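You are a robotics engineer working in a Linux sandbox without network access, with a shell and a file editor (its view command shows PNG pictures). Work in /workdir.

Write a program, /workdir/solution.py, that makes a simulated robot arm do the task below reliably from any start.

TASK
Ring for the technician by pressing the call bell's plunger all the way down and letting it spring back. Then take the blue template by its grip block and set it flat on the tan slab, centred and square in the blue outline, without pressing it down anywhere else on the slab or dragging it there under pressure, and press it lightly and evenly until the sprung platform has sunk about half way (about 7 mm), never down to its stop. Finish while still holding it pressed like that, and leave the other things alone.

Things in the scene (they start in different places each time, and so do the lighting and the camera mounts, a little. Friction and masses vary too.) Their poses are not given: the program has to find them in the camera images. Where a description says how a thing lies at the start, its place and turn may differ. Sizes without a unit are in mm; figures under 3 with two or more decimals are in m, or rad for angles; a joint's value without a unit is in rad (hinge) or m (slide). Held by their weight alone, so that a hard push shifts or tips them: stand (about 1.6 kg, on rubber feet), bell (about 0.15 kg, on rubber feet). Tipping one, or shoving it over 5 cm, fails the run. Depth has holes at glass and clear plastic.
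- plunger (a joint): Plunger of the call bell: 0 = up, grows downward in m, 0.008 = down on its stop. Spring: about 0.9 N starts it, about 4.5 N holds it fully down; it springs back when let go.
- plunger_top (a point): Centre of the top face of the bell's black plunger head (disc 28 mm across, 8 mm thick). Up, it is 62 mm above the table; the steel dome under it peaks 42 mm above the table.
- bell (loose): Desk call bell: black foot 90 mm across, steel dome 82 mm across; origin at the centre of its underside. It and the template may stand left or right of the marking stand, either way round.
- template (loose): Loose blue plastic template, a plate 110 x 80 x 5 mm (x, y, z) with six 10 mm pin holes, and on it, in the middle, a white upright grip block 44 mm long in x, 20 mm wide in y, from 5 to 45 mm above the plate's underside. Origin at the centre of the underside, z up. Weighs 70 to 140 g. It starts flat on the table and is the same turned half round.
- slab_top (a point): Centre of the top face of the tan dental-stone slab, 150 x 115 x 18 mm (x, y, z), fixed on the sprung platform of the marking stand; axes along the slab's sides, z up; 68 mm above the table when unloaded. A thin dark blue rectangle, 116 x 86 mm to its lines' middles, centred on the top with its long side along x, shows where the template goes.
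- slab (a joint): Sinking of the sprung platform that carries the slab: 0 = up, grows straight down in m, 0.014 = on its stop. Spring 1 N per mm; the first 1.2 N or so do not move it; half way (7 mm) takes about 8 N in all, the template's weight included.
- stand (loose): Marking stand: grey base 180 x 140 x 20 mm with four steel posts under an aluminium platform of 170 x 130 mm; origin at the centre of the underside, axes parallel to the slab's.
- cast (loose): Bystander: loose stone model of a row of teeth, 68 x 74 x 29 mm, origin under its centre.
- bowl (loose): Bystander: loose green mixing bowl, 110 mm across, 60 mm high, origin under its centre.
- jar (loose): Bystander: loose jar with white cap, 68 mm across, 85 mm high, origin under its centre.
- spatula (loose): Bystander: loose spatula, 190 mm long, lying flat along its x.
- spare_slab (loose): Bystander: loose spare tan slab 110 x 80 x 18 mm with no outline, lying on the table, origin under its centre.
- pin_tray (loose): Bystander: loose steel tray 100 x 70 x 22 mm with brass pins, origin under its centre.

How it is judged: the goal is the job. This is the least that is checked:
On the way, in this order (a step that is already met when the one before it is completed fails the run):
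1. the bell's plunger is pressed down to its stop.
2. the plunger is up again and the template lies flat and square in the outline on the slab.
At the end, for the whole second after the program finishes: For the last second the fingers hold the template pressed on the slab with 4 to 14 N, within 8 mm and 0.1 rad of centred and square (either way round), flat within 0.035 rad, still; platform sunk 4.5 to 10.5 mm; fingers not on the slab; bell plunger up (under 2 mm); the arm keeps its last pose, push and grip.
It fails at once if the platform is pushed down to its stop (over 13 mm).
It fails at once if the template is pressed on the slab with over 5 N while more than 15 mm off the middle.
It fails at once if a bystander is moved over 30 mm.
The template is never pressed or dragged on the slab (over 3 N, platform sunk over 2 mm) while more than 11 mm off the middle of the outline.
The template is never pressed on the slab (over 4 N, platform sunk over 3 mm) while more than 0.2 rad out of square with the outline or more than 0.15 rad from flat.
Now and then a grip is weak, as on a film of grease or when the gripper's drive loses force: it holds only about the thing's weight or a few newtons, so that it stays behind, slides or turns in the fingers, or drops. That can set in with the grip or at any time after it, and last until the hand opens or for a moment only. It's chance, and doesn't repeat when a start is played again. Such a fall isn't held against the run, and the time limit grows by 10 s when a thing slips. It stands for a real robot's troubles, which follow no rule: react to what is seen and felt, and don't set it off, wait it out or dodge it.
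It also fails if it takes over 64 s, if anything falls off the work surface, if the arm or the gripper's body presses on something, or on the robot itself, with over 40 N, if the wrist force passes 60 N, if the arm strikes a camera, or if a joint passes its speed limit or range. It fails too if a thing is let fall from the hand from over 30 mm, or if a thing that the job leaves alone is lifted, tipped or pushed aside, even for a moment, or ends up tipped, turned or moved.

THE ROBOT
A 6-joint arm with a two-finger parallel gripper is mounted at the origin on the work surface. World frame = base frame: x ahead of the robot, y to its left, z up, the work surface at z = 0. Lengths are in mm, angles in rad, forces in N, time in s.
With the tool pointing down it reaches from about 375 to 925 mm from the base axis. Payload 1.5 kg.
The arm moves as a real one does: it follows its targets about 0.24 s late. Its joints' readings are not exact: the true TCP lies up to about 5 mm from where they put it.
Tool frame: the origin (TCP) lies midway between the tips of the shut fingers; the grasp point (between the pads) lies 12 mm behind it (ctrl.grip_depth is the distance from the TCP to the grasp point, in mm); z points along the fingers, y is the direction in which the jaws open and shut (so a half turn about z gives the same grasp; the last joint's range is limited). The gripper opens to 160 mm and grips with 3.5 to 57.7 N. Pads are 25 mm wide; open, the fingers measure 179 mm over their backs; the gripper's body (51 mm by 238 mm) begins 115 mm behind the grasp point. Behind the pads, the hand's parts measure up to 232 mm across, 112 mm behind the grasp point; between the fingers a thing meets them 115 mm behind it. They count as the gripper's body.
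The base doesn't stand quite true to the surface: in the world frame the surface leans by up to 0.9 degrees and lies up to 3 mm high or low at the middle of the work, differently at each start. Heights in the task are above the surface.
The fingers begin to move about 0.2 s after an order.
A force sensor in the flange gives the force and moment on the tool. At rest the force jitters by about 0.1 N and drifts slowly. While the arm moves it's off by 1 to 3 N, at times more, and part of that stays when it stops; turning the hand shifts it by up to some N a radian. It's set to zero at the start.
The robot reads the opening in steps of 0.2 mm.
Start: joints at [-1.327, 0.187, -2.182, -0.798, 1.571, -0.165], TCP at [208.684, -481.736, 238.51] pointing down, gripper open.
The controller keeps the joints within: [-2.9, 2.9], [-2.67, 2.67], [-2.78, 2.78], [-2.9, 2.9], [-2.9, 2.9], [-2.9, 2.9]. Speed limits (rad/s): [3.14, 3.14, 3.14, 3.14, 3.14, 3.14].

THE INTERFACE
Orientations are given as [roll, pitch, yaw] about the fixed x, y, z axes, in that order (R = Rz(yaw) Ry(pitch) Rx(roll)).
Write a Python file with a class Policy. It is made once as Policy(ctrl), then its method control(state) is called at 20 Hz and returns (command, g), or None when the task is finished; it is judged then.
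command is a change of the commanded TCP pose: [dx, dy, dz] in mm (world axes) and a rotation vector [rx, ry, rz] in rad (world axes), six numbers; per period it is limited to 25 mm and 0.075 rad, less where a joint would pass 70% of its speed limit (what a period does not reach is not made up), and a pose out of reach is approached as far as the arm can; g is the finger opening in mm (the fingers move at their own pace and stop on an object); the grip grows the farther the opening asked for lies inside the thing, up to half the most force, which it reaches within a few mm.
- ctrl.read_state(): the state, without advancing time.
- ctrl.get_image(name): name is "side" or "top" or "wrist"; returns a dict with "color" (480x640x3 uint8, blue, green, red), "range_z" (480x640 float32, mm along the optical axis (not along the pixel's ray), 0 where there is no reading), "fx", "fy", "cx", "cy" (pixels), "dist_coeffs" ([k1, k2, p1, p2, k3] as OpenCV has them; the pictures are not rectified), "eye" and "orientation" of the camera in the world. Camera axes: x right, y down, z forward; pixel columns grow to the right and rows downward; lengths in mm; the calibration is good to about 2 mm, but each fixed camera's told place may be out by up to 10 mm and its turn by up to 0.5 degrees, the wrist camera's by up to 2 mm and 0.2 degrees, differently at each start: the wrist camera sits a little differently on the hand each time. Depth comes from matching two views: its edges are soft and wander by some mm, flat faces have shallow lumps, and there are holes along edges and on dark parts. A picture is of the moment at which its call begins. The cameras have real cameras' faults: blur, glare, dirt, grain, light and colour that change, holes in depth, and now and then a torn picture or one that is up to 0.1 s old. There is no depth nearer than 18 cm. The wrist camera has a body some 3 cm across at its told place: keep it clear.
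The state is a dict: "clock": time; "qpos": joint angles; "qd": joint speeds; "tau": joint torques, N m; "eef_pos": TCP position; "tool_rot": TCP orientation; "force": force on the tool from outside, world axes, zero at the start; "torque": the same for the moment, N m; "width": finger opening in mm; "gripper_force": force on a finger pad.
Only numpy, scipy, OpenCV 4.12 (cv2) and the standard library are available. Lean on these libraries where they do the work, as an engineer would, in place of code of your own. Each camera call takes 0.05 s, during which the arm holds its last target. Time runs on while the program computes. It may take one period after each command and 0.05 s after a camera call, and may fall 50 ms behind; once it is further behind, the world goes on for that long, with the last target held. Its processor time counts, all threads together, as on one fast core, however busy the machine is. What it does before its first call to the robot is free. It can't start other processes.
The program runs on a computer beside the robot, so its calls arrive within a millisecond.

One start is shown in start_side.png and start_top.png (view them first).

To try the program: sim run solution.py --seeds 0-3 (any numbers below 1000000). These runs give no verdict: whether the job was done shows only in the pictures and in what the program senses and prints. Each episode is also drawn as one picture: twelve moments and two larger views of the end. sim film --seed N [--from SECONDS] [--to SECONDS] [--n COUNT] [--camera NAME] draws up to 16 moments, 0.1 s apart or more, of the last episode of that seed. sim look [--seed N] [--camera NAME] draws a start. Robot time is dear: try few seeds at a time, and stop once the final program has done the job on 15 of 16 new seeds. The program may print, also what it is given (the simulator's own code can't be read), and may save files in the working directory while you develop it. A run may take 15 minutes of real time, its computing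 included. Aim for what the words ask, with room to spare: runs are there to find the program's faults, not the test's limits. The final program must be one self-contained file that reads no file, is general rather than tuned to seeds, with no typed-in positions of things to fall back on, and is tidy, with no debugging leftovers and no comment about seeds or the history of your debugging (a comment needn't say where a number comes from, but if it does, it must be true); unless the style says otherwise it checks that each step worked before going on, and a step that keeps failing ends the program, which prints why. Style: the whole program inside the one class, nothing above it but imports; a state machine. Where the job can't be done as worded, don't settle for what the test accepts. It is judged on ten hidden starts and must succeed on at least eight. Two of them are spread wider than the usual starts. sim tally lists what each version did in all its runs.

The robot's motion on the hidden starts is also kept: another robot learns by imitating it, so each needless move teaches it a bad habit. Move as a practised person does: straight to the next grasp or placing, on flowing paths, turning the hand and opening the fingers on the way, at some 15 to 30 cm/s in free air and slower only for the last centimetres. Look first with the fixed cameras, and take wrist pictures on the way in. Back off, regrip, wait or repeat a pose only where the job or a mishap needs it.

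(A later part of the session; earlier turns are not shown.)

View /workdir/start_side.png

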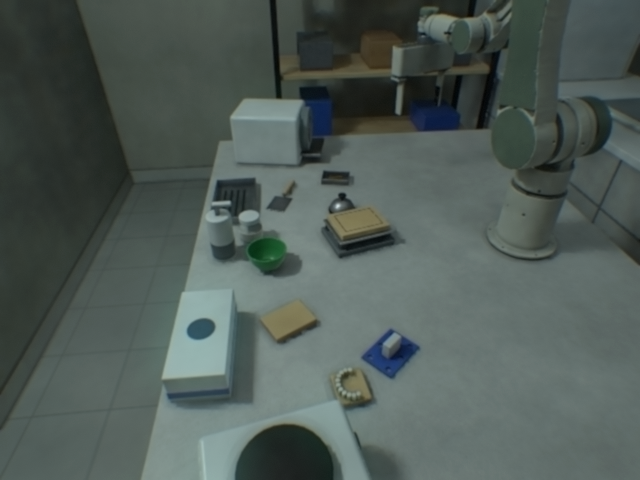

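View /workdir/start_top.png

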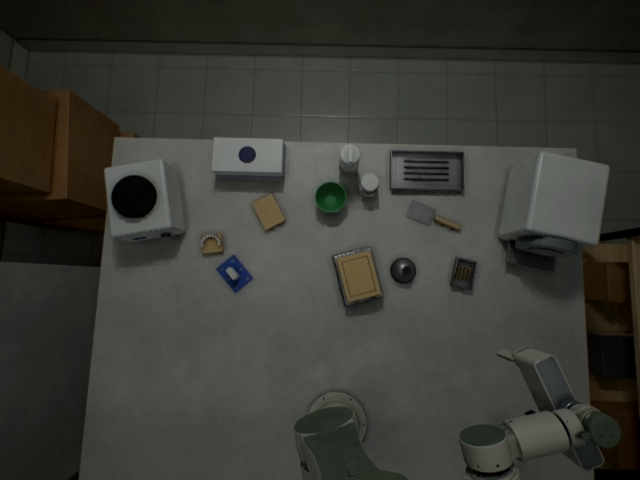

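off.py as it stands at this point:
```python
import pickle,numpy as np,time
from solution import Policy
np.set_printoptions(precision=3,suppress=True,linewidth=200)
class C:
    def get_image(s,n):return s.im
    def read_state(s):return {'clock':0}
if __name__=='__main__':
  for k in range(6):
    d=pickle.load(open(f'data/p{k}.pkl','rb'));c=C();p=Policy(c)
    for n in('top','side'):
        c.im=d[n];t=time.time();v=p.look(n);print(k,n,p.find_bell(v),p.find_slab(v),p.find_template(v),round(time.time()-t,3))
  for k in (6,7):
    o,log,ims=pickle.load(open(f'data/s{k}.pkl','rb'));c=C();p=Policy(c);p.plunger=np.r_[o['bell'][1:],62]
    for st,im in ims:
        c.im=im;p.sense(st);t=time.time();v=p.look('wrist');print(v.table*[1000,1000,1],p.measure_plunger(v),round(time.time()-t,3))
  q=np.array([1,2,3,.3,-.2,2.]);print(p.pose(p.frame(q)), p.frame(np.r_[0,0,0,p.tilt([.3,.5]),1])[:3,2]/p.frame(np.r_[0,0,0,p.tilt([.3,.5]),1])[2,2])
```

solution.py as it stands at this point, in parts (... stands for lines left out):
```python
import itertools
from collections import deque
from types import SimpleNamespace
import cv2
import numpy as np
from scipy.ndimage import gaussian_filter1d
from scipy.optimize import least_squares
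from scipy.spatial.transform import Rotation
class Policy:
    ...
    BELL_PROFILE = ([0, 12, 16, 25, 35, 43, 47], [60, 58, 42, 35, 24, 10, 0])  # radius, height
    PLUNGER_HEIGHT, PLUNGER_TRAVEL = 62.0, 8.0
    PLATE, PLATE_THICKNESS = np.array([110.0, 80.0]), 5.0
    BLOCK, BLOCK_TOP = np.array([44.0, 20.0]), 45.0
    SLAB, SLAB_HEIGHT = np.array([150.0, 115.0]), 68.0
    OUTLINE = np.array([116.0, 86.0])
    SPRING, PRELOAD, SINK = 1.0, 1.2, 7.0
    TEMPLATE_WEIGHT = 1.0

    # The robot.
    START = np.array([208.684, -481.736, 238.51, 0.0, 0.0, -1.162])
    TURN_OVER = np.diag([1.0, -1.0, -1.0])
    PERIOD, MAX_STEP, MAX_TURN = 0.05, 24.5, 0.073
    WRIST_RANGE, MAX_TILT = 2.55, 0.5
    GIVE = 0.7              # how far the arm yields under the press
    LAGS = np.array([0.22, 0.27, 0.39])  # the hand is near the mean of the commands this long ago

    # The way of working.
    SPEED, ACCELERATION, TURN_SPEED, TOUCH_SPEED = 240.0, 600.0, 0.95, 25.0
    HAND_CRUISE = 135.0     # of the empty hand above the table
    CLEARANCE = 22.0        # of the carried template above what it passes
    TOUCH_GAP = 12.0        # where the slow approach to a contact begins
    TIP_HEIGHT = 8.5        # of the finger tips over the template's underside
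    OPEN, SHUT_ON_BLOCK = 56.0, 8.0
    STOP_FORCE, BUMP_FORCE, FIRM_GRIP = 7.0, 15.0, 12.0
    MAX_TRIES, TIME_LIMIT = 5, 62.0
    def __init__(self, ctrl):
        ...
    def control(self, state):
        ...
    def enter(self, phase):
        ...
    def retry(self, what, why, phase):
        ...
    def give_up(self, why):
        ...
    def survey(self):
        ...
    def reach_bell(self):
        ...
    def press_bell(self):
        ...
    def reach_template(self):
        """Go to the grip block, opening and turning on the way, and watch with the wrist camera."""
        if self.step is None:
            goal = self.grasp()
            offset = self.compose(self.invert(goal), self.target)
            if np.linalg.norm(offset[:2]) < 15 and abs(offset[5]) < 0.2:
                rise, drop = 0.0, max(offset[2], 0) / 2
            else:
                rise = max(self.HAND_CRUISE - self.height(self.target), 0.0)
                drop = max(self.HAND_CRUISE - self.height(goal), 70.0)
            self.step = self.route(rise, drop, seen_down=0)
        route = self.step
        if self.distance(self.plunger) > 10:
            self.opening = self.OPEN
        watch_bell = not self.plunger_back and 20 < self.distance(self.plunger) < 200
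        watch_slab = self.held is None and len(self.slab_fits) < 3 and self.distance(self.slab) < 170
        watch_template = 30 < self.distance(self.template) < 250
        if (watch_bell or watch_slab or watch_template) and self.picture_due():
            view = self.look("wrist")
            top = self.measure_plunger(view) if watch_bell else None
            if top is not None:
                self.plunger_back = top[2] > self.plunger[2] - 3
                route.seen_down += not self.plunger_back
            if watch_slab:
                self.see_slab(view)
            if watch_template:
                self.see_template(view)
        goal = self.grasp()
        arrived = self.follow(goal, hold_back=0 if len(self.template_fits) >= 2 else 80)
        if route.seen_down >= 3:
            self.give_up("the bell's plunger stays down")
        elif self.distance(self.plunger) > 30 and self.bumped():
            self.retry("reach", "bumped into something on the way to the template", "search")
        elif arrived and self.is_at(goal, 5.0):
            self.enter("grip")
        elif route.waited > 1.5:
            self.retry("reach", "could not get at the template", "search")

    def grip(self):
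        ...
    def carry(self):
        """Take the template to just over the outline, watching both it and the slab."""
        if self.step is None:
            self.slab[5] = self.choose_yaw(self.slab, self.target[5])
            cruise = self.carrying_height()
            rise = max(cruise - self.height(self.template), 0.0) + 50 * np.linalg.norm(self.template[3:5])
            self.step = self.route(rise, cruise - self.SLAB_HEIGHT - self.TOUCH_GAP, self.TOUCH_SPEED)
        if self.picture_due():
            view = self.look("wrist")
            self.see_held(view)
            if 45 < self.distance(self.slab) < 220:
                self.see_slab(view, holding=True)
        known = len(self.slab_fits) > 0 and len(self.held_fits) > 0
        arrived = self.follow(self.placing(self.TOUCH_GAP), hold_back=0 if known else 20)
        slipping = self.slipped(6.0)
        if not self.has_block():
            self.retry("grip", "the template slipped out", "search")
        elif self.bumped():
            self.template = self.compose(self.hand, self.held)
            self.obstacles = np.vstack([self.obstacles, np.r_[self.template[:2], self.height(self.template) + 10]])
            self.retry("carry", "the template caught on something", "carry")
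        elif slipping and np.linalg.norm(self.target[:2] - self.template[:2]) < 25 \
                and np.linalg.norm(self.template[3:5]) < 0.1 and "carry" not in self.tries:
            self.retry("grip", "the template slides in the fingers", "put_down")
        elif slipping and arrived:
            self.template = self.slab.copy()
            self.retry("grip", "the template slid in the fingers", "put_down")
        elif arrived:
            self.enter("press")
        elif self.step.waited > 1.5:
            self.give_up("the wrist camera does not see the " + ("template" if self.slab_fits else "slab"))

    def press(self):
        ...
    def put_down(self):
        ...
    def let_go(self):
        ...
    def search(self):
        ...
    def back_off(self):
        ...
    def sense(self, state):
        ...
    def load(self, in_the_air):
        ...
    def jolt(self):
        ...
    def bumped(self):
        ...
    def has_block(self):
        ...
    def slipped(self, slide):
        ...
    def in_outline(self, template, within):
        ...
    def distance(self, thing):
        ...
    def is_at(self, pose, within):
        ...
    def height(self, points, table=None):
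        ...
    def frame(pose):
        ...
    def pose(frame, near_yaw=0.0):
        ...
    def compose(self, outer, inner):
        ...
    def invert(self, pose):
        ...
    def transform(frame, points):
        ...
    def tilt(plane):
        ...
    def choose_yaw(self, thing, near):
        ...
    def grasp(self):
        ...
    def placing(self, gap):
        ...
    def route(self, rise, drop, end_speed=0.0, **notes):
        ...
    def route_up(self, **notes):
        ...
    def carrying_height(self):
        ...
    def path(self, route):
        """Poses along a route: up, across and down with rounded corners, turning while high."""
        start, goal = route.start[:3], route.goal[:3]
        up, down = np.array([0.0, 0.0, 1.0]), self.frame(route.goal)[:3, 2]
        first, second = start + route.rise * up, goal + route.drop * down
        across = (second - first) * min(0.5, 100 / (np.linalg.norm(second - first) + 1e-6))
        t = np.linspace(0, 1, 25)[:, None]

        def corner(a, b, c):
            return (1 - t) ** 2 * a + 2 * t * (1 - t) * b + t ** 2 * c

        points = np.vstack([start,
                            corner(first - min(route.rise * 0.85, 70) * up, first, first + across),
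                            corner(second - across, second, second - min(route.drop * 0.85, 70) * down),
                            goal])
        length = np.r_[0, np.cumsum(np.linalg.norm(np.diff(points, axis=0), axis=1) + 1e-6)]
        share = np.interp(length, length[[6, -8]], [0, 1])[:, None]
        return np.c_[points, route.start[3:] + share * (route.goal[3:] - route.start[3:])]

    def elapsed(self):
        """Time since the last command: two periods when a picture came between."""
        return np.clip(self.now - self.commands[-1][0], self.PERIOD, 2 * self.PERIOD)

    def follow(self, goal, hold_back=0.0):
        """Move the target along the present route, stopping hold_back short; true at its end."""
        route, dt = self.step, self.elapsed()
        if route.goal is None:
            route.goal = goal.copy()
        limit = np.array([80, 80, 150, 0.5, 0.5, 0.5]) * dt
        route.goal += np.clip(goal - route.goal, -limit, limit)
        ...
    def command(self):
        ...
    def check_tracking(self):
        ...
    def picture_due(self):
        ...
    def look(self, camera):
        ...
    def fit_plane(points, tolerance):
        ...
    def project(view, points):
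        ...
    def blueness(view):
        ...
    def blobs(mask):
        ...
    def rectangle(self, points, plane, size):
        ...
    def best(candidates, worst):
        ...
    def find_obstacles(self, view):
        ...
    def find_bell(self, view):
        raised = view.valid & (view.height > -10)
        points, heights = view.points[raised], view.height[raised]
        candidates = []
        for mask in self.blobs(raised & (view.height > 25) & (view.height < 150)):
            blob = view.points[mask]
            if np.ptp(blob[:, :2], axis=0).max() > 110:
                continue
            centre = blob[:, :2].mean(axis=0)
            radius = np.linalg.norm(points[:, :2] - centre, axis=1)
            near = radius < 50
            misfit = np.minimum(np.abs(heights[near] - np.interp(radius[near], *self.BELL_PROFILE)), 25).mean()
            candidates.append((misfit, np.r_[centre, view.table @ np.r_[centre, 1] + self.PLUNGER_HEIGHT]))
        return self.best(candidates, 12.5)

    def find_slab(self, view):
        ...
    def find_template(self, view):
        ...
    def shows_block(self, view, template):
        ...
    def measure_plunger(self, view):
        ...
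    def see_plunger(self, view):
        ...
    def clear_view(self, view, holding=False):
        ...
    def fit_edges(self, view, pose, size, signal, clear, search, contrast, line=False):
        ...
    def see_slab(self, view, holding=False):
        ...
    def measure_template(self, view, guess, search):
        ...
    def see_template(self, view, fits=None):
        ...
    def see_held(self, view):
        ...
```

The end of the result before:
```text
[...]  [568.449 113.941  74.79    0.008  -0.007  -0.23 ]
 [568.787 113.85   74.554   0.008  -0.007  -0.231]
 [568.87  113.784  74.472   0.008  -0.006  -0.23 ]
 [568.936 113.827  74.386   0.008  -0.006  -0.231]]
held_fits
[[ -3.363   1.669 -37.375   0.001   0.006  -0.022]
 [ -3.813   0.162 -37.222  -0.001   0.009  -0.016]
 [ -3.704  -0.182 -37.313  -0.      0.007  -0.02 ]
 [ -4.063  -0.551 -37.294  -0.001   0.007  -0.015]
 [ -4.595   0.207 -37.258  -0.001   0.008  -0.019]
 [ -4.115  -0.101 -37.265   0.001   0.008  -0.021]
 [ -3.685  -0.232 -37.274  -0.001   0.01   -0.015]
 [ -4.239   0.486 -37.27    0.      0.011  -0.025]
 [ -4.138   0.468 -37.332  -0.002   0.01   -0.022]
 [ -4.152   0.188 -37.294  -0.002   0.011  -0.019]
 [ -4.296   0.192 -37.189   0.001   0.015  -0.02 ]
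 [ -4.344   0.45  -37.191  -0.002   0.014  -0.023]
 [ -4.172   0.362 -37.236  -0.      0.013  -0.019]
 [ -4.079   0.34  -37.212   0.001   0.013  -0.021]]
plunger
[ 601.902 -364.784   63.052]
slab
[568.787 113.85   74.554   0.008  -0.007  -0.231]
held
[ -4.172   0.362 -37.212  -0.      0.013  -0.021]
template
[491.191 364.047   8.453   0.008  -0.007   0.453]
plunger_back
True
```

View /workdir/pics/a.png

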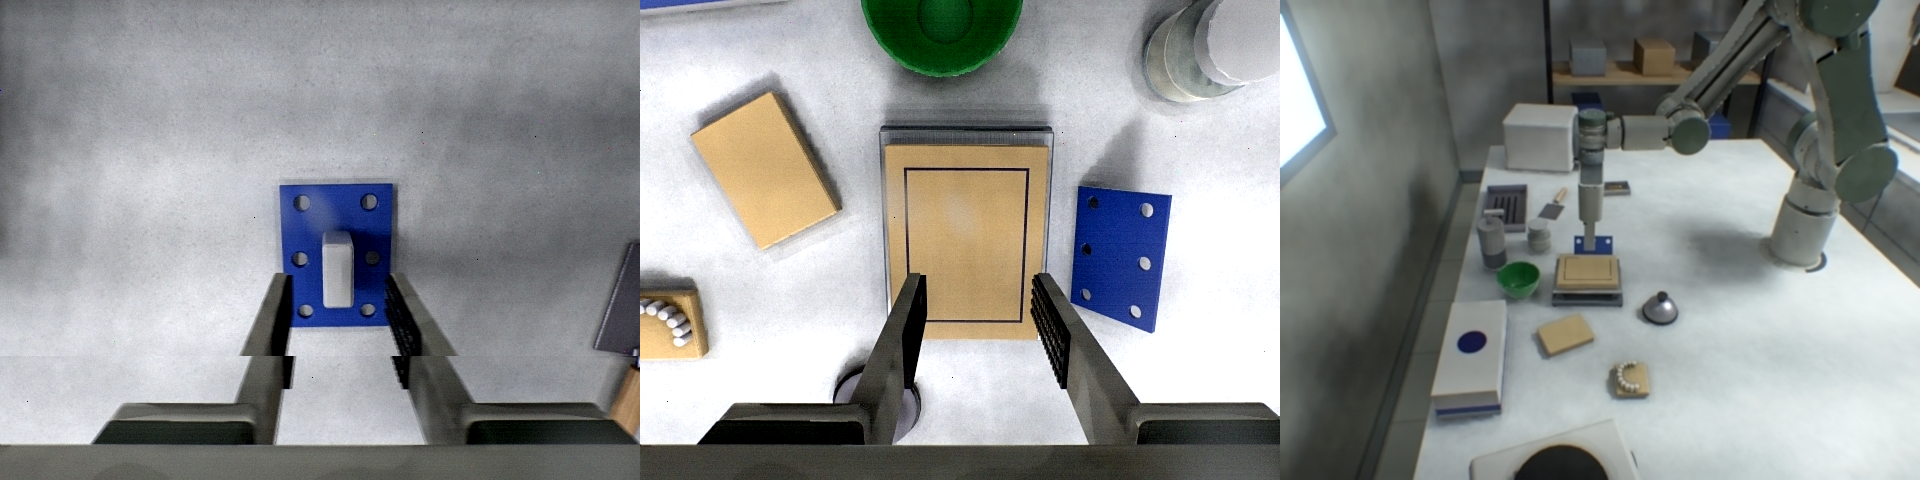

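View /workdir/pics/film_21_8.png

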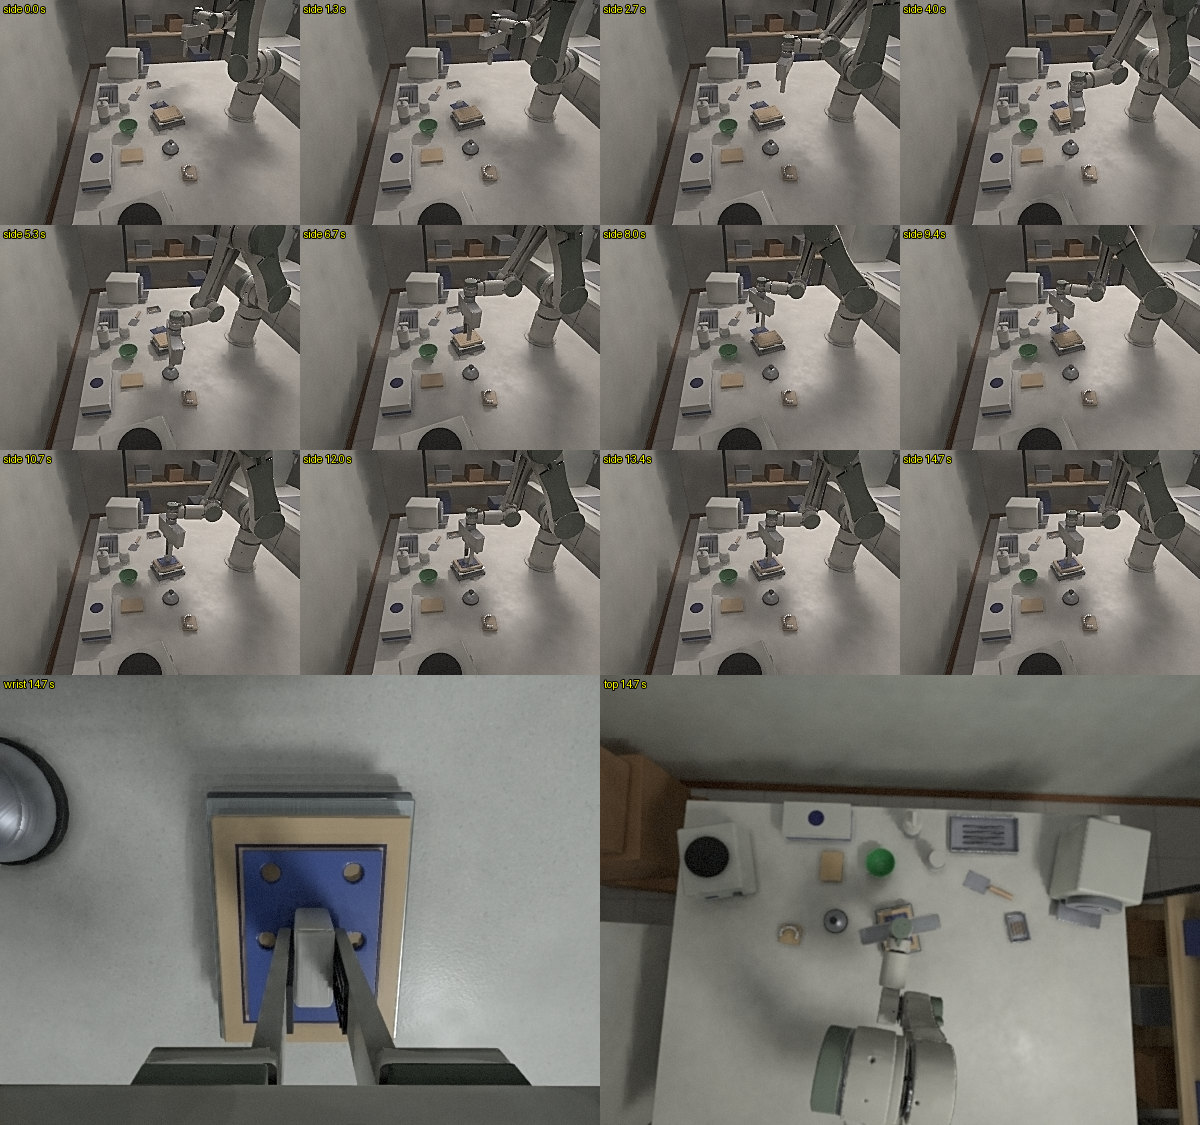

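```bash
cd /workdir; cat > off5.py <<'E'
from off import *
import glob
class P(Policy):
    def best(s,c,w):
        s.o.append(np.round(sorted(x[0] for x in c)[:3],1).tolist());return Policy.best(c,w)
def one(tag,n,im):
    c=C();c.im=im;c.read_state=lambda:st;p=P(c);p.o=[];p.sense(st);v=p.look(n);p.find_bell(v);p.find_slab(v);p.find_template(v);print(tag,n,p.o)
for k in range(6):
    d=pickle.load(open(f'data/p{k}.pkl','rb'));st=d['state']
    for n in('top','side'):one(k,n,d[n])
for f in sorted(glob.glob('data/seed*/i000.pkl')):
    n,st,im,_,_=pickle.load(open(f,'rb'));one(f,n,im)
E
python3 off5.py
```

```text
0 top [[7.1, 13.8, 17.2], [13.0, 102.3, 108.7], [0.6, 5.5, 9.4]]
0 side [[10.9, 13.4, 14.8], [17.1, 107.0, 122.4], [2.6, 5.2, 14.5]]
1 top [[5.5, 14.6, 17.0], [7.6, 81.5, 88.4], [2.9, 7.8, 11.3]]
1 side [[11.9, 13.6, 14.1], [15.5, 81.4, 132.7], [0.7, 8.6, 11.7]]
2 top [[5.1, 14.0, 17.0], [6.7, 90.4, 96.0], [5.1, 6.1, 16.0]]
2 side [[13.3, 14.5, 18.4], [18.6, 101.4, 133.8], [3.4, 4.0, 17.2]]
3 top [[5.8, 13.6, 17.3], [10.1, 90.0, 93.0], [3.9, 9.6, 13.6]]
3 side [[12.8, 14.7, 18.2], [9.9, 83.5, 122.5], [3.6, 4.6, 17.8]]
4 top [[4.0, 13.9, 14.0], [9.2, 57.3, 94.2], [1.2, 5.6, 10.6]]
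4 side [[9.7, 14.2, 15.6], [10.1, 79.0, 130.5], [4.0, 16.3, 19.9]]
5 top [[5.7, 13.8, 17.8], [11.1, 88.8, 94.9], [3.0, 8.6, 10.0]]
5 side [[10.6, 13.9, 14.4], [12.4, 107.3, 128.1], [4.9, 11.5, 17.6]]
data/seed0/i000.pkl top [[5.3, 13.9, 16.9], [6.8, 94.0, 107.4], [5.1, 6.1, 16.0]]
data/seed1/i000.pkl top [[7.1, 13.9, 17.0], [9.5, 98.7, 103.5], [0.6, 5.5, 9.4]]
data/seed2/i000.pkl top [[5.4, 14.7, 17.1], [8.6, 79.8, 89.7], [2.9, 7.8, 11.2]]
data/seed3/i000.pkl top [[5.9, 13.7, 14.8], [10.1, 91.1, 93.4], [3.9, 9.5, 13.6]]
data/seed4/i000.pkl top [[6.0, 13.7, 17.6], [9.8, 88.2, 92.3], [3.0, 7.5, 10.0]]
data/seed5/i000.pkl top [[4.1, 14.1, 17.1], [5.8, 84.2, 91.7], [1.3, 5.5, 10.7]]
data/seed6/i000.pkl top [[4.5, 14.2, 17.0], [16.3, 84.7, 95.3], [0.5, 7.0, 9.0]]
data/seed7/i000.pkl top [[7.0, 13.7, 17.9], [6.0, 87.8, 88.7], [1.0, 5.6, 10.4]]
data/seed8/i000.pkl top [[3.5, 14.4, 17.7], [10.5, 85.4, 127.6], [1.4, 4.1, 10.5]]
data/seed9/i000.pkl top [[4.9, 13.5, 17.6], [9.4, 91.1, 95.7], [1.2, 9.4, 16.8]]
```

```bash
cd /workdir; python3 - <<'E'
s=open('solution.py').read()
def between(a,b,new):
    global s
    i=s.index(a);j=s.index(b,i) if b else len(s);s=s[:i]+new+s[j:]
def rep(a,b):
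    global s
    assert s.count(a)==1,(a,s.count(a));s=s.replace(a,b)
between("            centre = blob[:, :2].mean(axis=0)\n","        return self.best(candidates, 12.5)",'''            for part in (blob, blob[blob[:, 2] >= np.percentile(blob[:, 2], 80)]):
                centre = part[:, :2].mean(axis=0)
                radius = np.linalg.norm(points[:, :2] - centre, axis=1)
                near = radius < 50
                errors = np.abs(heights[near] - np.interp(radius[near], *self.BELL_PROFILE))
                top = np.r_[centre, view.table @ np.r_[centre, 1] + self.PLUNGER_HEIGHT]
                candidates.append((np.minimum(errors, 25).mean() if near.any() else np.inf, top))
''')
rep("self.best(candidates, 12.5)","self.best(candidates, 11)")
rep("self.is_at(goal, 5.0)","self.is_at(goal, 8.0)")
rep("        slipping = self.slipped(6.0)\n","        slipping = self.slipped(6.0) or self.held[2] < -self.BLOCK_TOP / 2\n")
rep("    WRIST_RANGE, MAX_TILT = 2.55, 0.5\n","    WRIST_RANGE, MAX_TILT, INNER_REACH = 2.55, 0.5, 380.0\n")
between("        points = np.vstack([start,","        share =",'''        points = np.vstack([start,
                            corner(first - min(route.rise * 0.85, 70) * up, first, first + across),
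                            np.linspace(first + across, second - across, 12)[1:-1],
                            corner(second - across, second, second - min(route.drop * 0.85, 70) * down),
                            goal])
        # Bow outward where the straight way would pass too near the base.
        radii = np.linalg.norm(points[:, :2], axis=1)
        shortfall = min(self.INNER_REACH, radii[0], radii[-1]) - radii.min()
        if shortfall > 1:
            way = (goal - start)[:2]
            along = np.clip((points - start)[:, :2] @ way / (way @ way), 0, 1)[:, None]
            points[:, :2] += 4 * along * (1 - along) * shortfall * points[radii.argmin(), :2] / radii.min()
        length = np.r_[0, np.cumsum(np.linalg.norm(np.diff(points, axis=0), axis=1) + 1e-6)]
''')
rep('''Rotation.from_euler("ZYX", [0, pose[4], pose[3]]).as_matrix() \\
            @ Rotation.from_euler("z", pose[5]).as_matrix()''','''Rotation.from_euler("zxy", [pose[5], pose[3], pose[4]]).as_matrix()''')
open('solution.py','w').write(s)
E
python3 off5.py | cut -c1-60; cat solution.py
```

```text
0 top [[5.9, 7.1, 13.8], [13.0, 102.3, 108.7], [0.6, 5.5, 9.
0 side [[5.9, 10.9, 12.5], [17.1, 107.0, 122.4], [2.6, 5.2, 
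1 top [[4.3, 5.5, 14.6], [7.6, 81.5, 88.4], [2.9, 7.8, 11.3]
1 side [[6.9, 11.9, 13.6], [15.5, 81.4, 132.7], [0.7, 8.6, 1
2 top [[3.8, 5.1, 13.8], [6.7, 90.4, 96.0], [5.1, 6.1, 16.0]
2 side [[13.3, 13.8, 14.3], [18.6, 101.4, 133.8], [3.4, 4.0,
3 top [[5.8, 7.6, 13.6], [10.1, 90.0, 93.0], [3.9, 9.6, 13.6
3 side [[12.8, 13.4, 14.6], [9.9, 83.5, 122.5], [3.6, 4.6, 1
4 top [[3.6, 4.0, 13.8], [9.2, 57.3, 94.2], [1.2, 5.6, 10.6]
4 side [[4.3, 9.7, 14.2], [10.1, 79.0, 130.5], [4.0, 16.3, 1
5 top [[4.0, 5.7, 13.8], [11.1, 88.8, 94.9], [3.0, 8.6, 10.0
5 side [[5.0, 10.6, 13.9], [12.4, 107.3, 128.1], [4.9, 11.5,
data/seed0/i000.pkl top [[4.1, 5.3, 13.9], [6.8, 94.0, 107.4
data/seed1/i000.pkl top [[6.4, 7.1, 13.9], [9.5, 98.7, 103.5
data/seed2/i000.pkl top [[4.2, 5.4, 14.7], [8.6, 79.8, 89.7]
data/seed3/i000.pkl top [[5.9, 6.8, 13.7], [10.1, 91.1, 93.4
data/seed4/i000.pkl top [[4.0, 6.0, 13.7], [9.8, 88.2, 92.3]
data/seed5/i000.pkl top [[3.7, 4.1, 14.0], [5.8, 84.2, 91.7]
data/seed6/i000.pkl top [[4.3, 4.5, 14.2], [16.3, 84.7, 95.3
data/seed7/i000.pkl top [[4.9, 7.0, 13.7], [6.0, 87.8, 88.7]
data/seed8/i000.pkl top [[3.5, 3.7, 14.4], [10.5, 85.4, 127.
data/seed9/i000.pkl top [[3.5, 4.9, 13.4], [9.4, 91.1, 95.7]
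import itertools
from collections import deque
from types import SimpleNamespace

import cv2
import numpy as np
from scipy.ndimage import gaussian_filter1d
from scipy.optimize import least_squares
from scipy.spatial.transform import Rotation


class Policy:
    """Rings the call bell, then presses the template on the slab, as a state machine.

    survey -> reach_bell -> press_bell -> reach_template -> grip -> carry -> press -> done

    When the template slips but is still in the fingers: put_down -> let_go -> reach_template.
    When it is lost: search -> reach_template. When the bell is missed: back_off -> survey.

    Lengths are in mm. A pose is [x, y, z, tilt about x, tilt about y, yaw]. The hand's
    frame is the tool's turned over, so that the z of every frame points up.
    """

    # The things.
    BELL_PROFILE = ([0, 12, 16, 25, 35, 43, 47], [60, 58, 42, 35, 24, 10, 0])  # radius, height
    PLUNGER_HEIGHT, PLUNGER_TRAVEL = 62.0, 8.0
    PLATE, PLATE_THICKNESS = np.array([110.0, 80.0]), 5.0
    BLOCK, BLOCK_TOP = np.array([44.0, 20.0]), 45.0
    SLAB, SLAB_HEIGHT = np.array([150.0, 115.0]), 68.0
    OUTLINE = np.array([116.0, 86.0])
    SPRING, PRELOAD, SINK = 1.0, 1.2, 7.0
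    TEMPLATE_WEIGHT = 1.0

    # The robot.
    START = np.array([208.684, -481.736, 238.51, 0.0, 0.0, -1.162])
    TURN_OVER = np.diag([1.0, -1.0, -1.0])
    PERIOD, MAX_STEP, MAX_TURN = 0.05, 24.5, 0.073
    WRIST_RANGE, MAX_TILT, INNER_REACH = 2.55, 0.5, 380.0
    GIVE = 0.7              # how far the arm yields under the press
    LAGS = np.array([0.22, 0.27, 0.39])  # the hand is near the mean of the commands this long ago

    # The way of working.
    SPEED, ACCELERATION, TURN_SPEED, TOUCH_SPEED = 240.0, 600.0, 0.95, 25.0
    HAND_CRUISE = 135.0     # of the empty hand above the table
    CLEARANCE = 22.0        # of the carried template above what it passes
    TOUCH_GAP = 12.0        # where the slow approach to a contact begins
    TIP_HEIGHT = 8.5        # of the finger tips over the template's underside
    OPEN, SHUT_ON_BLOCK = 56.0, 8.0
    STOP_FORCE, BUMP_FORCE, FIRM_GRIP = 7.0, 15.0, 12.0
    MAX_TRIES, TIME_LIMIT = 5, 62.0

    def __init__(self, ctrl):
        self.ctrl = ctrl
        self.commanded = self.START.copy()
        self.target = self.START.copy()
        self.opening = 160.0
        self.commands = deque([np.r_[0.0, self.START]], maxlen=14)  # time and pose
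        self.forces, self.grips = deque(maxlen=30), deque(maxlen=4)
        self.free_forces = []
        self.tries = {}
        self.rays = {}
        self.mount = None       # the hand in the wrist camera's frame
        self.last_picture = self.last_retry = 0.0
        self.table = np.zeros(3)
        self.plunger = self.template = self.slab = self.obstacles = None
        self.held = self.gripped = None  # the template in the hand's frame: now, and when gripped
        self.table_fits, self.plunger_fits, self.template_fits, self.slab_fits, self.held_fits = [], [], [], [], []
        self.rung = self.plunger_back = False
        self.enter("survey")

    # ------------------------------------------------------------------ state machine

    def control(self, state):
        self.sense(state)
        self.check_tracking()
        if self.now > self.TIME_LIMIT:
            self.give_up(f"out of time in {self.phase}")
        # A new state acts in the period in which the last one ends, so the motion does not stall.
        for _ in range(2):
            phase = self.phase
            if phase == "done":
                return None
            getattr(self, phase)()
            if self.phase == phase:
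                break
        return self.command(), self.opening

    def enter(self, phase):
        """Switch state; self.step holds what the new state remembers between periods."""
        self.phase = phase
        self.step = None

    def retry(self, what, why, phase):
        """Count a failed try, stop pushing if the hand has met something, and go to phase."""
        if self.jolt() > self.BUMP_FORCE:
            self.target = self.hand.copy()
        self.last_retry = self.now
        self.tries[what] = self.tries.get(what, 0) + 1
        if self.tries[what] >= self.MAX_TRIES:
            self.give_up(f"{why}, and that was try {self.tries[what]}")
        else:
            print(f"{self.now:.1f} s: {why}; trying again")
            self.enter(phase)

    def give_up(self, why):
        print(f"Stopped: {why}")
        self.enter("done")

    def survey(self):
        """Find the bell, the template and the slab with the fixed cameras."""
        for camera in ("top", "side"):
            view = self.look(camera)
            if self.obstacles is None:
                self.obstacles = self.find_obstacles(view)
            if self.plunger is None:
                self.plunger = self.find_bell(view)
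            if self.template is None:
                self.template = self.find_template(view)
            if self.slab is None:
                self.slab = self.find_slab(view)
            missing = [n for n in ("plunger", "template", "slab") if getattr(self, n) is None]
            if not missing:
                break
        else:
            self.retry("survey", "cannot see the " + " or the ".join(missing), "survey")
            return
        self.look("wrist")
        self.obstacles = self.obstacles[np.linalg.norm(self.obstacles[:, :2] - self.template[:2], axis=1) > 45]
        self.slab[5] = self.choose_yaw(self.slab, 0.0)
        self.template[5] = self.choose_yaw(self.template, self.slab[5])
        self.enter("reach_bell")

    def reach_bell(self):
        """Shut the fingers on the way to just over the plunger, which the wrist camera finds."""
        if self.step is None:
            before = np.linalg.norm(self.plunger - self.target[:3])
            after = np.linalg.norm(self.plunger - self.template[:3])
            yaw = np.interp(before, [0, before + after], [self.target[5], self.template[5]])
            drop = np.clip(self.target[2] - self.plunger[2] - self.TOUCH_GAP, 0, 80)
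            self.step = self.route(0.0, drop, self.TOUCH_SPEED, yaw=yaw)
            self.opening = 0.0
        if 40 < self.distance(self.plunger) < 280 and self.picture_due():
            self.see_plunger(self.look("wrist"))
        goal = np.r_[self.plunger + [0, 0, self.TOUCH_GAP], 0, 0, self.step.yaw]
        arrived = self.follow(goal, hold_back=0 if len(self.plunger_fits) >= 2 else 60)
        if self.bumped():
            self.retry("bell", "bumped into something on the way to the bell", "back_off")
        elif arrived:
            self.free_forces = []
            self.enter("press_bell")
        elif self.step.waited > 1.5:
            self.retry("bell", "the wrist camera does not see the plunger", "back_off")

    def press_bell(self):
        """Push the plunger down until its stop is felt."""
        depth = self.plunger[2] - self.hand[2]
        load = self.load(in_the_air=depth < -4)
        if load > self.STOP_FORCE and abs(depth - self.PLUNGER_TRAVEL) < 6:
            self.rung = True
            self.target[2] = self.hand[2]
            self.enter("reach_template")
        elif load > self.BUMP_FORCE or depth > self.PLUNGER_TRAVEL + 7:
            self.retry("bell", "did not feel the plunger's stop", "back_off")
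        else:
            above_stop = self.target[2] - self.plunger[2] + self.PLUNGER_TRAVEL
            self.target[2] -= np.clip(10 * (above_stop + 2), 8.0, self.TOUCH_SPEED) * self.elapsed()

    def reach_template(self):
        """Go to the grip block, opening and turning on the way, and watch with the wrist camera."""
        if self.step is None:
            goal = self.grasp()
            offset = self.compose(self.invert(goal), self.target)
            if np.linalg.norm(offset[:2]) < 15 and abs(offset[5]) < 0.2:
                rise, drop = 0.0, max(offset[2], 0) / 2
            else:
                rise = max(self.HAND_CRUISE - self.height(self.target), 0.0)
                drop = max(self.HAND_CRUISE - self.height(goal), 70.0)
            self.step = self.route(rise, drop, seen_down=0)
        route = self.step
        if self.distance(self.plunger) > 10:
            self.opening = self.OPEN
        watch_bell = not self.plunger_back and 20 < self.distance(self.plunger) < 200
        watch_slab = self.held is None and len(self.slab_fits) < 3 and self.distance(self.slab) < 170
        watch_template = 30 < self.distance(self.template) < 250
        if (watch_bell or watch_slab or watch_template) and self.picture_due():
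            view = self.look("wrist")
            top = self.measure_plunger(view) if watch_bell else None
            if top is not None:
                self.plunger_back = top[2] > self.plunger[2] - 3
                route.seen_down += not self.plunger_back
            if watch_slab:
                self.see_slab(view)
            if watch_template:
                self.see_template(view)
        goal = self.grasp()
        arrived = self.follow(goal, hold_back=0 if len(self.template_fits) >= 2 else 80)
        if route.seen_down >= 3:
            self.give_up("the bell's plunger stays down")
        elif self.distance(self.plunger) > 30 and self.bumped():
            self.retry("reach", "bumped into something on the way to the template", "search")
        elif arrived and self.is_at(goal, 8.0):
            self.enter("grip")
        elif route.waited > 1.5:
            self.retry("reach", "could not get at the template", "search")

    def grip(self):
        """Close on the block and check the opening and the pads' force."""
        if self.step is None:
            self.step = SimpleNamespace(since=self.now)
            self.opening = self.SHUT_ON_BLOCK
            self.free_forces = [np.median(np.array(self.forces)[-5:, 2]) - self.TEMPLATE_WEIGHT]
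        squared = self.width < self.BLOCK[1] + 1.5 or self.now - self.step.since > 0.7
        if self.has_block() and squared and min(list(self.grips)[-2:]) > self.FIRM_GRIP:
            # Closing centres the block between the pads and squares it with them.
            self.held = self.compose(self.invert(self.hand), self.template) * [1, 0, 1, 0, 1, 0]
            self.held_fits, self.gripped = [], self.held
            self.enter("press" if self.in_outline(self.template, 2.0) else "carry")
        elif self.now - self.step.since > 1.0:
            if self.has_block():
                self.retry("grip", "the grip is weak", "let_go")
            else:
                self.retry("grip", f"the fingers shut to {self.width:.0f} mm, not on the block", "search")

    def carry(self):
        """Take the template to just over the outline, watching both it and the slab."""
        if self.step is None:
            self.slab[5] = self.choose_yaw(self.slab, self.target[5])
            cruise = self.carrying_height()
            rise = max(cruise - self.height(self.template), 0.0) + 50 * np.linalg.norm(self.template[3:5])
            self.step = self.route(rise, cruise - self.SLAB_HEIGHT - self.TOUCH_GAP, self.TOUCH_SPEED)
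        if self.picture_due():
            view = self.look("wrist")
            self.see_held(view)
            if 45 < self.distance(self.slab) < 220:
                self.see_slab(view, holding=True)
        known = len(self.slab_fits) > 0 and len(self.held_fits) > 0
        arrived = self.follow(self.placing(self.TOUCH_GAP), hold_back=0 if known else 20)
        slipping = self.slipped(6.0) or self.held[2] < -self.BLOCK_TOP / 2
        if not self.has_block():
            self.retry("grip", "the template slipped out", "search")
        elif self.bumped():
            self.template = self.compose(self.hand, self.held)
            self.obstacles = np.vstack([self.obstacles, np.r_[self.template[:2], self.height(self.template) + 10]])
            self.retry("carry", "the template caught on something", "carry")
        elif slipping and np.linalg.norm(self.target[:2] - self.template[:2]) < 25 \
                and np.linalg.norm(self.template[3:5]) < 0.1 and "carry" not in self.tries:
            self.retry("grip", "the template slides in the fingers", "put_down")
        elif slipping and arrived:
            self.template = self.slab.copy()
            self.retry("grip", "the template slid in the fingers", "put_down")
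        elif arrived:
            self.enter("press")
        elif self.step.waited > 1.5:
            self.give_up("the wrist camera does not see the " + ("template" if self.slab_fits else "slab"))

    def press(self):
        """Lower the template and sink the platform half way, going by both force and sight."""
        if self.step is None:
            self.step = SimpleNamespace(since=self.now, bottoms=deque(maxlen=5), steady_since=self.now)
        step = self.step
        if self.picture_due():
            self.see_held(self.look("wrist"))
        touch = self.placing(0.0)
        seen_sink = touch[2] - self.hand[2]
        load = self.load(in_the_air=seen_sink < -3)
        felt_sink = (load - self.PRELOAD) / self.SPRING
        sink = (seen_sink + felt_sink) / 2 if load > 2.5 else seen_sink
        step.bottoms.append(self.hand[2] + sink - self.SINK - self.GIVE)
        if seen_sink < -1 and load < 2.5:
            self.target[[0, 1, 3, 4, 5]] = touch[[0, 1, 3, 4, 5]]
        speed = np.clip(7 * (np.median(step.bottoms) - self.target[2]), -self.TOUCH_SPEED, self.TOUCH_SPEED)
        self.target[2] += speed * self.elapsed()
        if abs(sink - self.SINK) > 0.8 or abs(felt_sink - self.SINK) > 2.5:
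            step.steady_since = self.now
        lying = self.compose(self.hand, self.held)
        if not self.has_block():
< truncated lines 299-613 >
...None)
        if camera == "wrist":
            if self.mount is None:
                self.mount = np.linalg.inv(frame) @ self.frame(hand)
            view.hand = self.pose(frame @ self.mount, self.hand[5])
        return view

    @staticmethod
    def fit_plane(points, tolerance):
        """The plane z = a x + b y + c through most of the points, and which lie on it."""
        terms = np.c_[points[:, :2], np.ones(len(points))].astype(float)
        keep = np.ones(len(points), bool)
        for _ in range(5):
            plane = np.linalg.lstsq(terms[keep], points[keep, 2], rcond=None)[0]
            error = np.abs(terms @ plane - points[:, 2])
            keep = error < max(tolerance, 2 * np.median(error[keep]))
        return plane, keep

    @staticmethod
    def project(view, points):
        """Pixel columns and rows of world points."""
        inverse = np.linalg.inv(view.frame)
        local = points.reshape(-1, 3) @ inverse[:3, :3].T + inverse[:3, 3]
        x, y = (local[:, :2] / np.maximum(local[:, 2:], 1)).T
        k1, k2, p1, p2, k3 = view.lens
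        r2 = np.minimum(x * x + y * y, 1.2)
        radial = 1 + r2 * (k1 + r2 * (k2 + r2 * k3))
        flat = np.c_[x * radial + 2 * p1 * x * y + p2 * (r2 + 2 * x * x),
                     y * radial + 2 * p2 * x * y + p1 * (r2 + 2 * y * y)]
        pixels = flat * np.diag(view.matrix)[:2] + view.matrix[:2, 2]
        return pixels.reshape(*points.shape[:-1], 2).astype(np.float32)

    @staticmethod
    def blueness(view):
        """How blue each pixel is, whatever its shade; grey and tan alike give zero."""
        blue, green, red = cv2.split(view.colour)
        return np.maximum(blue - red, 0) / (blue + green + red + 0.15)

    # ------------------------------------------------------------------ finding things from afar

    @staticmethod
    def blobs(mask):
        closed = cv2.morphologyEx(mask.astype(np.uint8), cv2.MORPH_CLOSE, np.ones((3, 3), np.uint8))
        count, labels, stats, _ = cv2.connectedComponentsWithStats(closed)
        return [(labels == i) & mask for i in range(1, count) if stats[i, cv2.CC_STAT_AREA] > 40]

    def rectangle(self, points, plane, size):
        """Pose of the rectangle round points that lie on a plane, and how far it is from size."""
        middle = points.mean(axis=0)
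        base = np.r_[middle[:2], plane @ np.r_[middle[:2], 1], self.tilt(plane), 0]
        local = self.transform(np.linalg.inv(self.frame(base)), points)
        centre, sides, angle = cv2.minAreaRect(np.ascontiguousarray(local[:, :2], np.float32))
        yaw = np.radians(angle) + (np.pi / 2 if sides[0] < sides[1] else 0)
        return np.abs(np.sort(sides)[::-1] - size).sum(), self.compose(base, [*centre, 0, 0, 0, yaw])

    @staticmethod
    def best(candidates, worst):
        misfit, found = min(candidates, key=lambda c: c[0], default=(np.inf, None))
        return found if misfit < worst else None

    def find_obstacles(self, view):
        """Rows of x, y and height for all that stands on the table."""
        height = cv2.medianBlur(np.where(view.valid, view.height, 0).astype(np.float32), 5)
        standing = view.valid & (height > 15) & (height < 200) & (np.abs(view.height - height) < 10)
        return np.c_[view.points[standing][:, :2], height[standing]].astype(float)

    def find_bell(self, view):
        raised = view.valid & (view.height > -10)
        points, heights = view.points[raised], view.height[raised]
        candidates = []
        for mask in self.blobs(raised & (view.height > 25) & (view.height < 150)):
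            blob = view.points[mask]
            if np.ptp(blob[:, :2], axis=0).max() > 110:
                continue
            for part in (blob, blob[blob[:, 2] >= np.percentile(blob[:, 2], 80)]):
                centre = part[:, :2].mean(axis=0)
                radius = np.linalg.norm(points[:, :2] - centre, axis=1)
                near = radius < 50
                errors = np.abs(heights[near] - np.interp(radius[near], *self.BELL_PROFILE))
                top = np.r_[centre, view.table @ np.r_[centre, 1] + self.PLUNGER_HEIGHT]
                candidates.append((np.minimum(errors, 25).mean() if near.any() else np.inf, top))
        return self.best(candidates, 11)

    def find_slab(self, view):
        top = view.valid & (np.abs(view.height - self.SLAB_HEIGHT) < 9)
        plane = view.table + [0, 0, self.SLAB_HEIGHT]
        return self.best([self.rectangle(view.points[mask], plane, self.SLAB) for mask in self.blobs(top)], 40)

    def find_template(self, view):
        """The blue rectangle of the plate's size, at any lean, with the grip block standing on it."""
        blueness = self.blueness(view)[::view.stride, ::view.stride]
        low = view.valid & (view.height > -15) & (view.height < 115)
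        near_low = cv2.dilate(low.astype(np.uint8), np.ones((31, 31), np.uint8)) > 0
        eye, candidates = view.frame[:3, 3], []
        for level in (0.16, 0.11, 0.06):
            blue = (blueness > level) & (low | near_low & ~view.valid)
            for mask in self.blobs(blue):
                inside = (cv2.erode(mask.astype(np.uint8), np.ones((3, 3), np.uint8)) > 0) & low
                if inside.sum() < 60 or np.ptp(view.points[inside], axis=0).max() > 160:
                    continue
                plane, _ = self.fit_plane(view.points[inside], 2.0)
                if np.linalg.norm(plane[:2] - view.table[:2]) < 0.08:
                    plane = view.table + [0, 0, np.median(view.height[inside])]
                rays = view.rays[mask] @ view.frame[:3, :3].T
                points = eye - rays * (self.height(eye, plane) / self.height(rays, plane * [1, 1, 0]))[:, None]
                misfit, top = self.rectangle(points, plane, self.PLATE)
                pose = self.compose(top, [0, 0, -self.PLATE_THICKNESS, 0, 0, 0])
                if misfit < 25 and self.shows_block(view, pose):
                    candidates.append((misfit, pose))
        return self.best(candidates, 25)

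    def shows_block(self, view, template):
        local = self.transform(np.linalg.inv(self.frame(template)), view.points)
        on_block = np.abs(local - [0, 0, self.BLOCK_TOP - 6]) < np.r_[self.BLOCK / 2 + 4, 12]
        return (view.valid & on_block.all(axis=2)).sum() >= 5

    # ------------------------------------------------------------------ measuring with the wrist camera

    def measure_plunger(self, view):
        """Centre of the plunger's top, if enough of it shows."""
        head = view.valid & (view.height > 50) & (view.height < 72)
        points = view.points[head]
        points = points[np.linalg.norm(points[:, :2] - self.plunger[:2], axis=1) < 45]
        if len(points) < 30:
            return None
        points = points[np.linalg.norm(points - np.median(points, axis=0), axis=1) < 20]
        if len(points) < 30:
            return None
        points = points[points[:, 2] > np.percentile(points[:, 2], 80) - 3]
        centre, radius = cv2.minEnclosingCircle(np.ascontiguousarray(points[:, :2]))
        return np.r_[centre, np.median(points[:, 2])] if 10 < radius < 18 else None

    def see_plunger(self, view):
        top = self.measure_plunger(view)
        if top is not None and top[2] < view.hand[2] - 50:
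            self.plunger_fits.append(top)
            change = np.median(self.plunger_fits[-5:], axis=0) - self.plunger
            self.plunger += change
            # The fixed camera's error is much the same for the other two things.
            self.template[:3] += change
            self.slab[:3] += change
            self.obstacles[:, :2] += change[:2]

    def clear_view(self, view, holding=False):
        """Mask of the pixels that neither the hand nor, if holding, the template hides."""
        half = self.width / 2
        boxes = [(view.hand, (-15, 15), (half - 2, half + 15), (-2, 112)),
                 (view.hand, (-15, 15), (-half - 15, -half + 2), (-2, 112)),
                 (view.hand, (-27, 27), (-120, 120), (112, 130))]
        if holding:
            x, y = self.PLATE / 2 + 1.5
            boxes.append((self.compose(view.hand, self.held), (-x, x), (-y, y), (0, self.PLATE_THICKNESS)))
        mask = np.ones(view.colour.shape[:2], np.float32)
        for pose, *ranges in boxes:
            corners = self.transform(self.frame(pose), np.array(list(itertools.product(*ranges)), float))
            cv2.fillConvexPoly(mask, cv2.convexHull(self.project(view, corners).astype(np.int32)), 0)
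        return mask

    def fit_edges(self, view, pose, size, signal, clear, search, contrast, line=False):
        """Refit a rectangle to where signal falls going outward, or, with line, to where it dips.

        Returns the new pose and whether its x and its y are fixed by edges that were seen.
        """
        pitch = 0.5
        offsets = np.arange(-search - 3, search + 3 + pitch / 2, pitch)
        spots, normals = [], []
        for axis, sign in itertools.product((0, 1), (1, -1)):
            normal, tangent = sign * np.eye(2)[axis], np.eye(2)[1 - axis]
            along = np.linspace(-1, 1, int(size[1 - axis] / 3)) * (size[1 - axis] / 2 - 5)
            spots.append(normal * size[axis] / 2 + along[:, None] * tangent)
            normals.append(np.tile(normal, (len(along), 1)))
        spots, normals = np.vstack(spots), np.vstack(normals)
        grid = spots[:, None] + offsets[:, None] * normals[:, None]
        pixels = self.project(view, self.transform(self.frame(pose), np.dstack([grid, 0 * grid[..., 0]])))
        values = gaussian_filter1d(cv2.remap(signal, pixels, None, cv2.INTER_LINEAR), 1.5, axis=1)
        shown = cv2.remap(clear, pixels, None, cv2.INTER_LINEAR) > 0.99
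        span = 5 if line else 4
        inner, middle, outer = np.s_[:, :-2 * span], np.s_[:, span:-span], np.s_[:, 2 * span:]
        if line:
            strength = np.minimum(values[inner], values[outer]) - values[middle]
        else:
            strength = values[inner] - values[outer]
        strength[~(shown[inner] & shown[middle] & shown[outer])] = -np.inf
        peak = np.clip(strength.argmax(axis=1), 1, strength.shape[1] - 2)
        before, at, after = (strength[np.arange(len(peak)), peak + i] for i in (-1, 0, 1))
        good = (at > contrast) & (at >= before) & (at >= after) & np.isfinite(before) & np.isfinite(after)
        if good.sum() < 10:
            return pose, np.zeros(2, bool)
        shift, spots, normals = offsets[span + peak[good]], spots[good], normals[good]
        # Unknowns: the move in x and y, the turn, and a common swelling of the edges.
        lever = spots[:, 0] * normals[:, 1] - spots[:, 1] * normals[:, 0]
        terms = np.vstack([np.c_[normals, lever / 50, np.ones(len(shift))], np.diag([0.02, 0.02, 0.02, 1.0])])
        shift = np.r_[shift, np.zeros(4)]
        fit = np.zeros(4)
        for loss, scale in (("soft_l1", 1.0), ("cauchy", 0.7)):
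            fit = least_squares(lambda x: terms @ x - shift, fit, lambda x: terms.copy(),
                                loss=loss, f_scale=scale, max_nfev=12).x
        agree = np.abs(terms @ fit - shift)[:-4] < 1.5
        fixed = (np.abs(normals[agree]).sum(axis=0) >= 10) & (agree.mean() > 0.5)
        if not fixed.any():
            return pose, fixed
        return self.compose(pose, [*(fit[:2] * fixed), 0, 0, 0, fit[2] / 50]), fixed

    def see_slab(self, view, holding=False):
        """Refine the slab's pose: by its rim in depth, then by the outline."""
        pose = self.slab.copy()
        pose[3:5] = self.tilt(self.table)
        local = self.transform(np.linalg.inv(self.frame(pose)), view.points)
        clear = self.clear_view(view, holding)
        top = view.valid & (clear[::view.stride, ::view.stride] > 0) & (np.abs(view.height - self.SLAB_HEIGHT) < 6) \
            & (np.abs(local[..., :2]) < self.SLAB / 2 - 8).all(axis=2)
        if top.sum() < 200:
            return
        pose[2] += np.median(local[top][:, 2])
        fixed = np.zeros(2, bool)
        if len(self.slab_fits) < 2:
            rim = np.clip(view.height, self.SLAB_HEIGHT - 14, self.SLAB_HEIGHT).astype(np.float32)
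            rim, valid = (cv2.resize(a, clear.shape[::-1]) for a in (rim, view.valid.astype(np.float32)))
            pose, fixed = self.fit_edges(view, pose, self.SLAB, rim, clear * valid, 28, 5.0)
        shade = np.log(view.colour[..., 1] + view.colour[..., 2] + 0.1)
        lined, by_line = self.fit_edges(view, pose, self.OUTLINE, shade, clear, 7, 0.05, line=True)
        if by_line.all() or fixed.all():
            self.slab_fits.append(lined)
            fits = np.array(self.slab_fits[-5:])
            fits[:, 5] += np.pi * np.round((pose[5] - fits[:, 5]) / np.pi)
            self.slab = np.median(fits, axis=0)

    def measure_template(self, view, guess, search):
        """The template's pose near guess, from the plate's plane and edges; None if not seen."""
        top = self.compose(guess, [0, 0, self.PLATE_THICKNESS, 0, 0, 0])
        local = self.transform(np.linalg.inv(self.frame(top)), view.points)
        near = view.valid & (np.abs(local) < np.r_[self.PLATE / 2 + search, 35]).all(axis=2)
        if near.sum() < 150:
            return None
        signal = self.blueness(view)
        blueness = signal[::view.stride, ::view.stride]
        plate = near & (blueness > max(0.05, 0.5 * np.percentile(blueness[near], 95)))
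        plate = cv2.erode(plate.astype(np.uint8), np.ones((3, 3), np.uint8)) > 0
        if plate.sum() < 100:
            return None
        plane, _ = self.fit_plane(local[plate], 1.5)
        top = self.compose(top, [0, 0, plane[2], *self.tilt(plane), 0])
        contrast = 0.25 * np.median(blueness[plate])
        clear = self.clear_view(view)
        top, fixed = self.fit_edges(view, top, self.PLATE, signal, clear, search, contrast)
        return self.compose(top, [0, 0, -self.PLATE_THICKNESS, 0, 0, 0]) if fixed.all() else None

    def see_template(self, view, fits=None):
        fits = self.template_fits if fits is None else fits
        found = self.measure_template(view, self.template, 8 if len(fits) >= 2 else 28)
        if found is not None:
            fits.append(found)
            self.template = np.median(fits[-5:], axis=0)

    def see_held(self, view):
        """Follow the template in the fingers; the first sight of it there is the mark for slips."""
        found = self.measure_template(view, self.compose(view.hand, self.held), 8 if len(self.held_fits) > 1 else 14)
        if found is None:
            return
        if self.width > self.BLOCK[1] + 1 or self.held_fits and abs(self.held_fits[-1][3]) > 0.05:
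            self.held_fits = []  # the pads had not yet squared the block
        self.held_fits.append(self.compose(self.invert(view.hand), found))
        self.held = np.median(self.held_fits[-3:], axis=0)
        if abs(self.held_fits[-1][2] - self.held[2]) > 2:
            self.held = self.held_fits[-1]
        if len(self.held_fits) == 1:
            self.gripped = self.held
```

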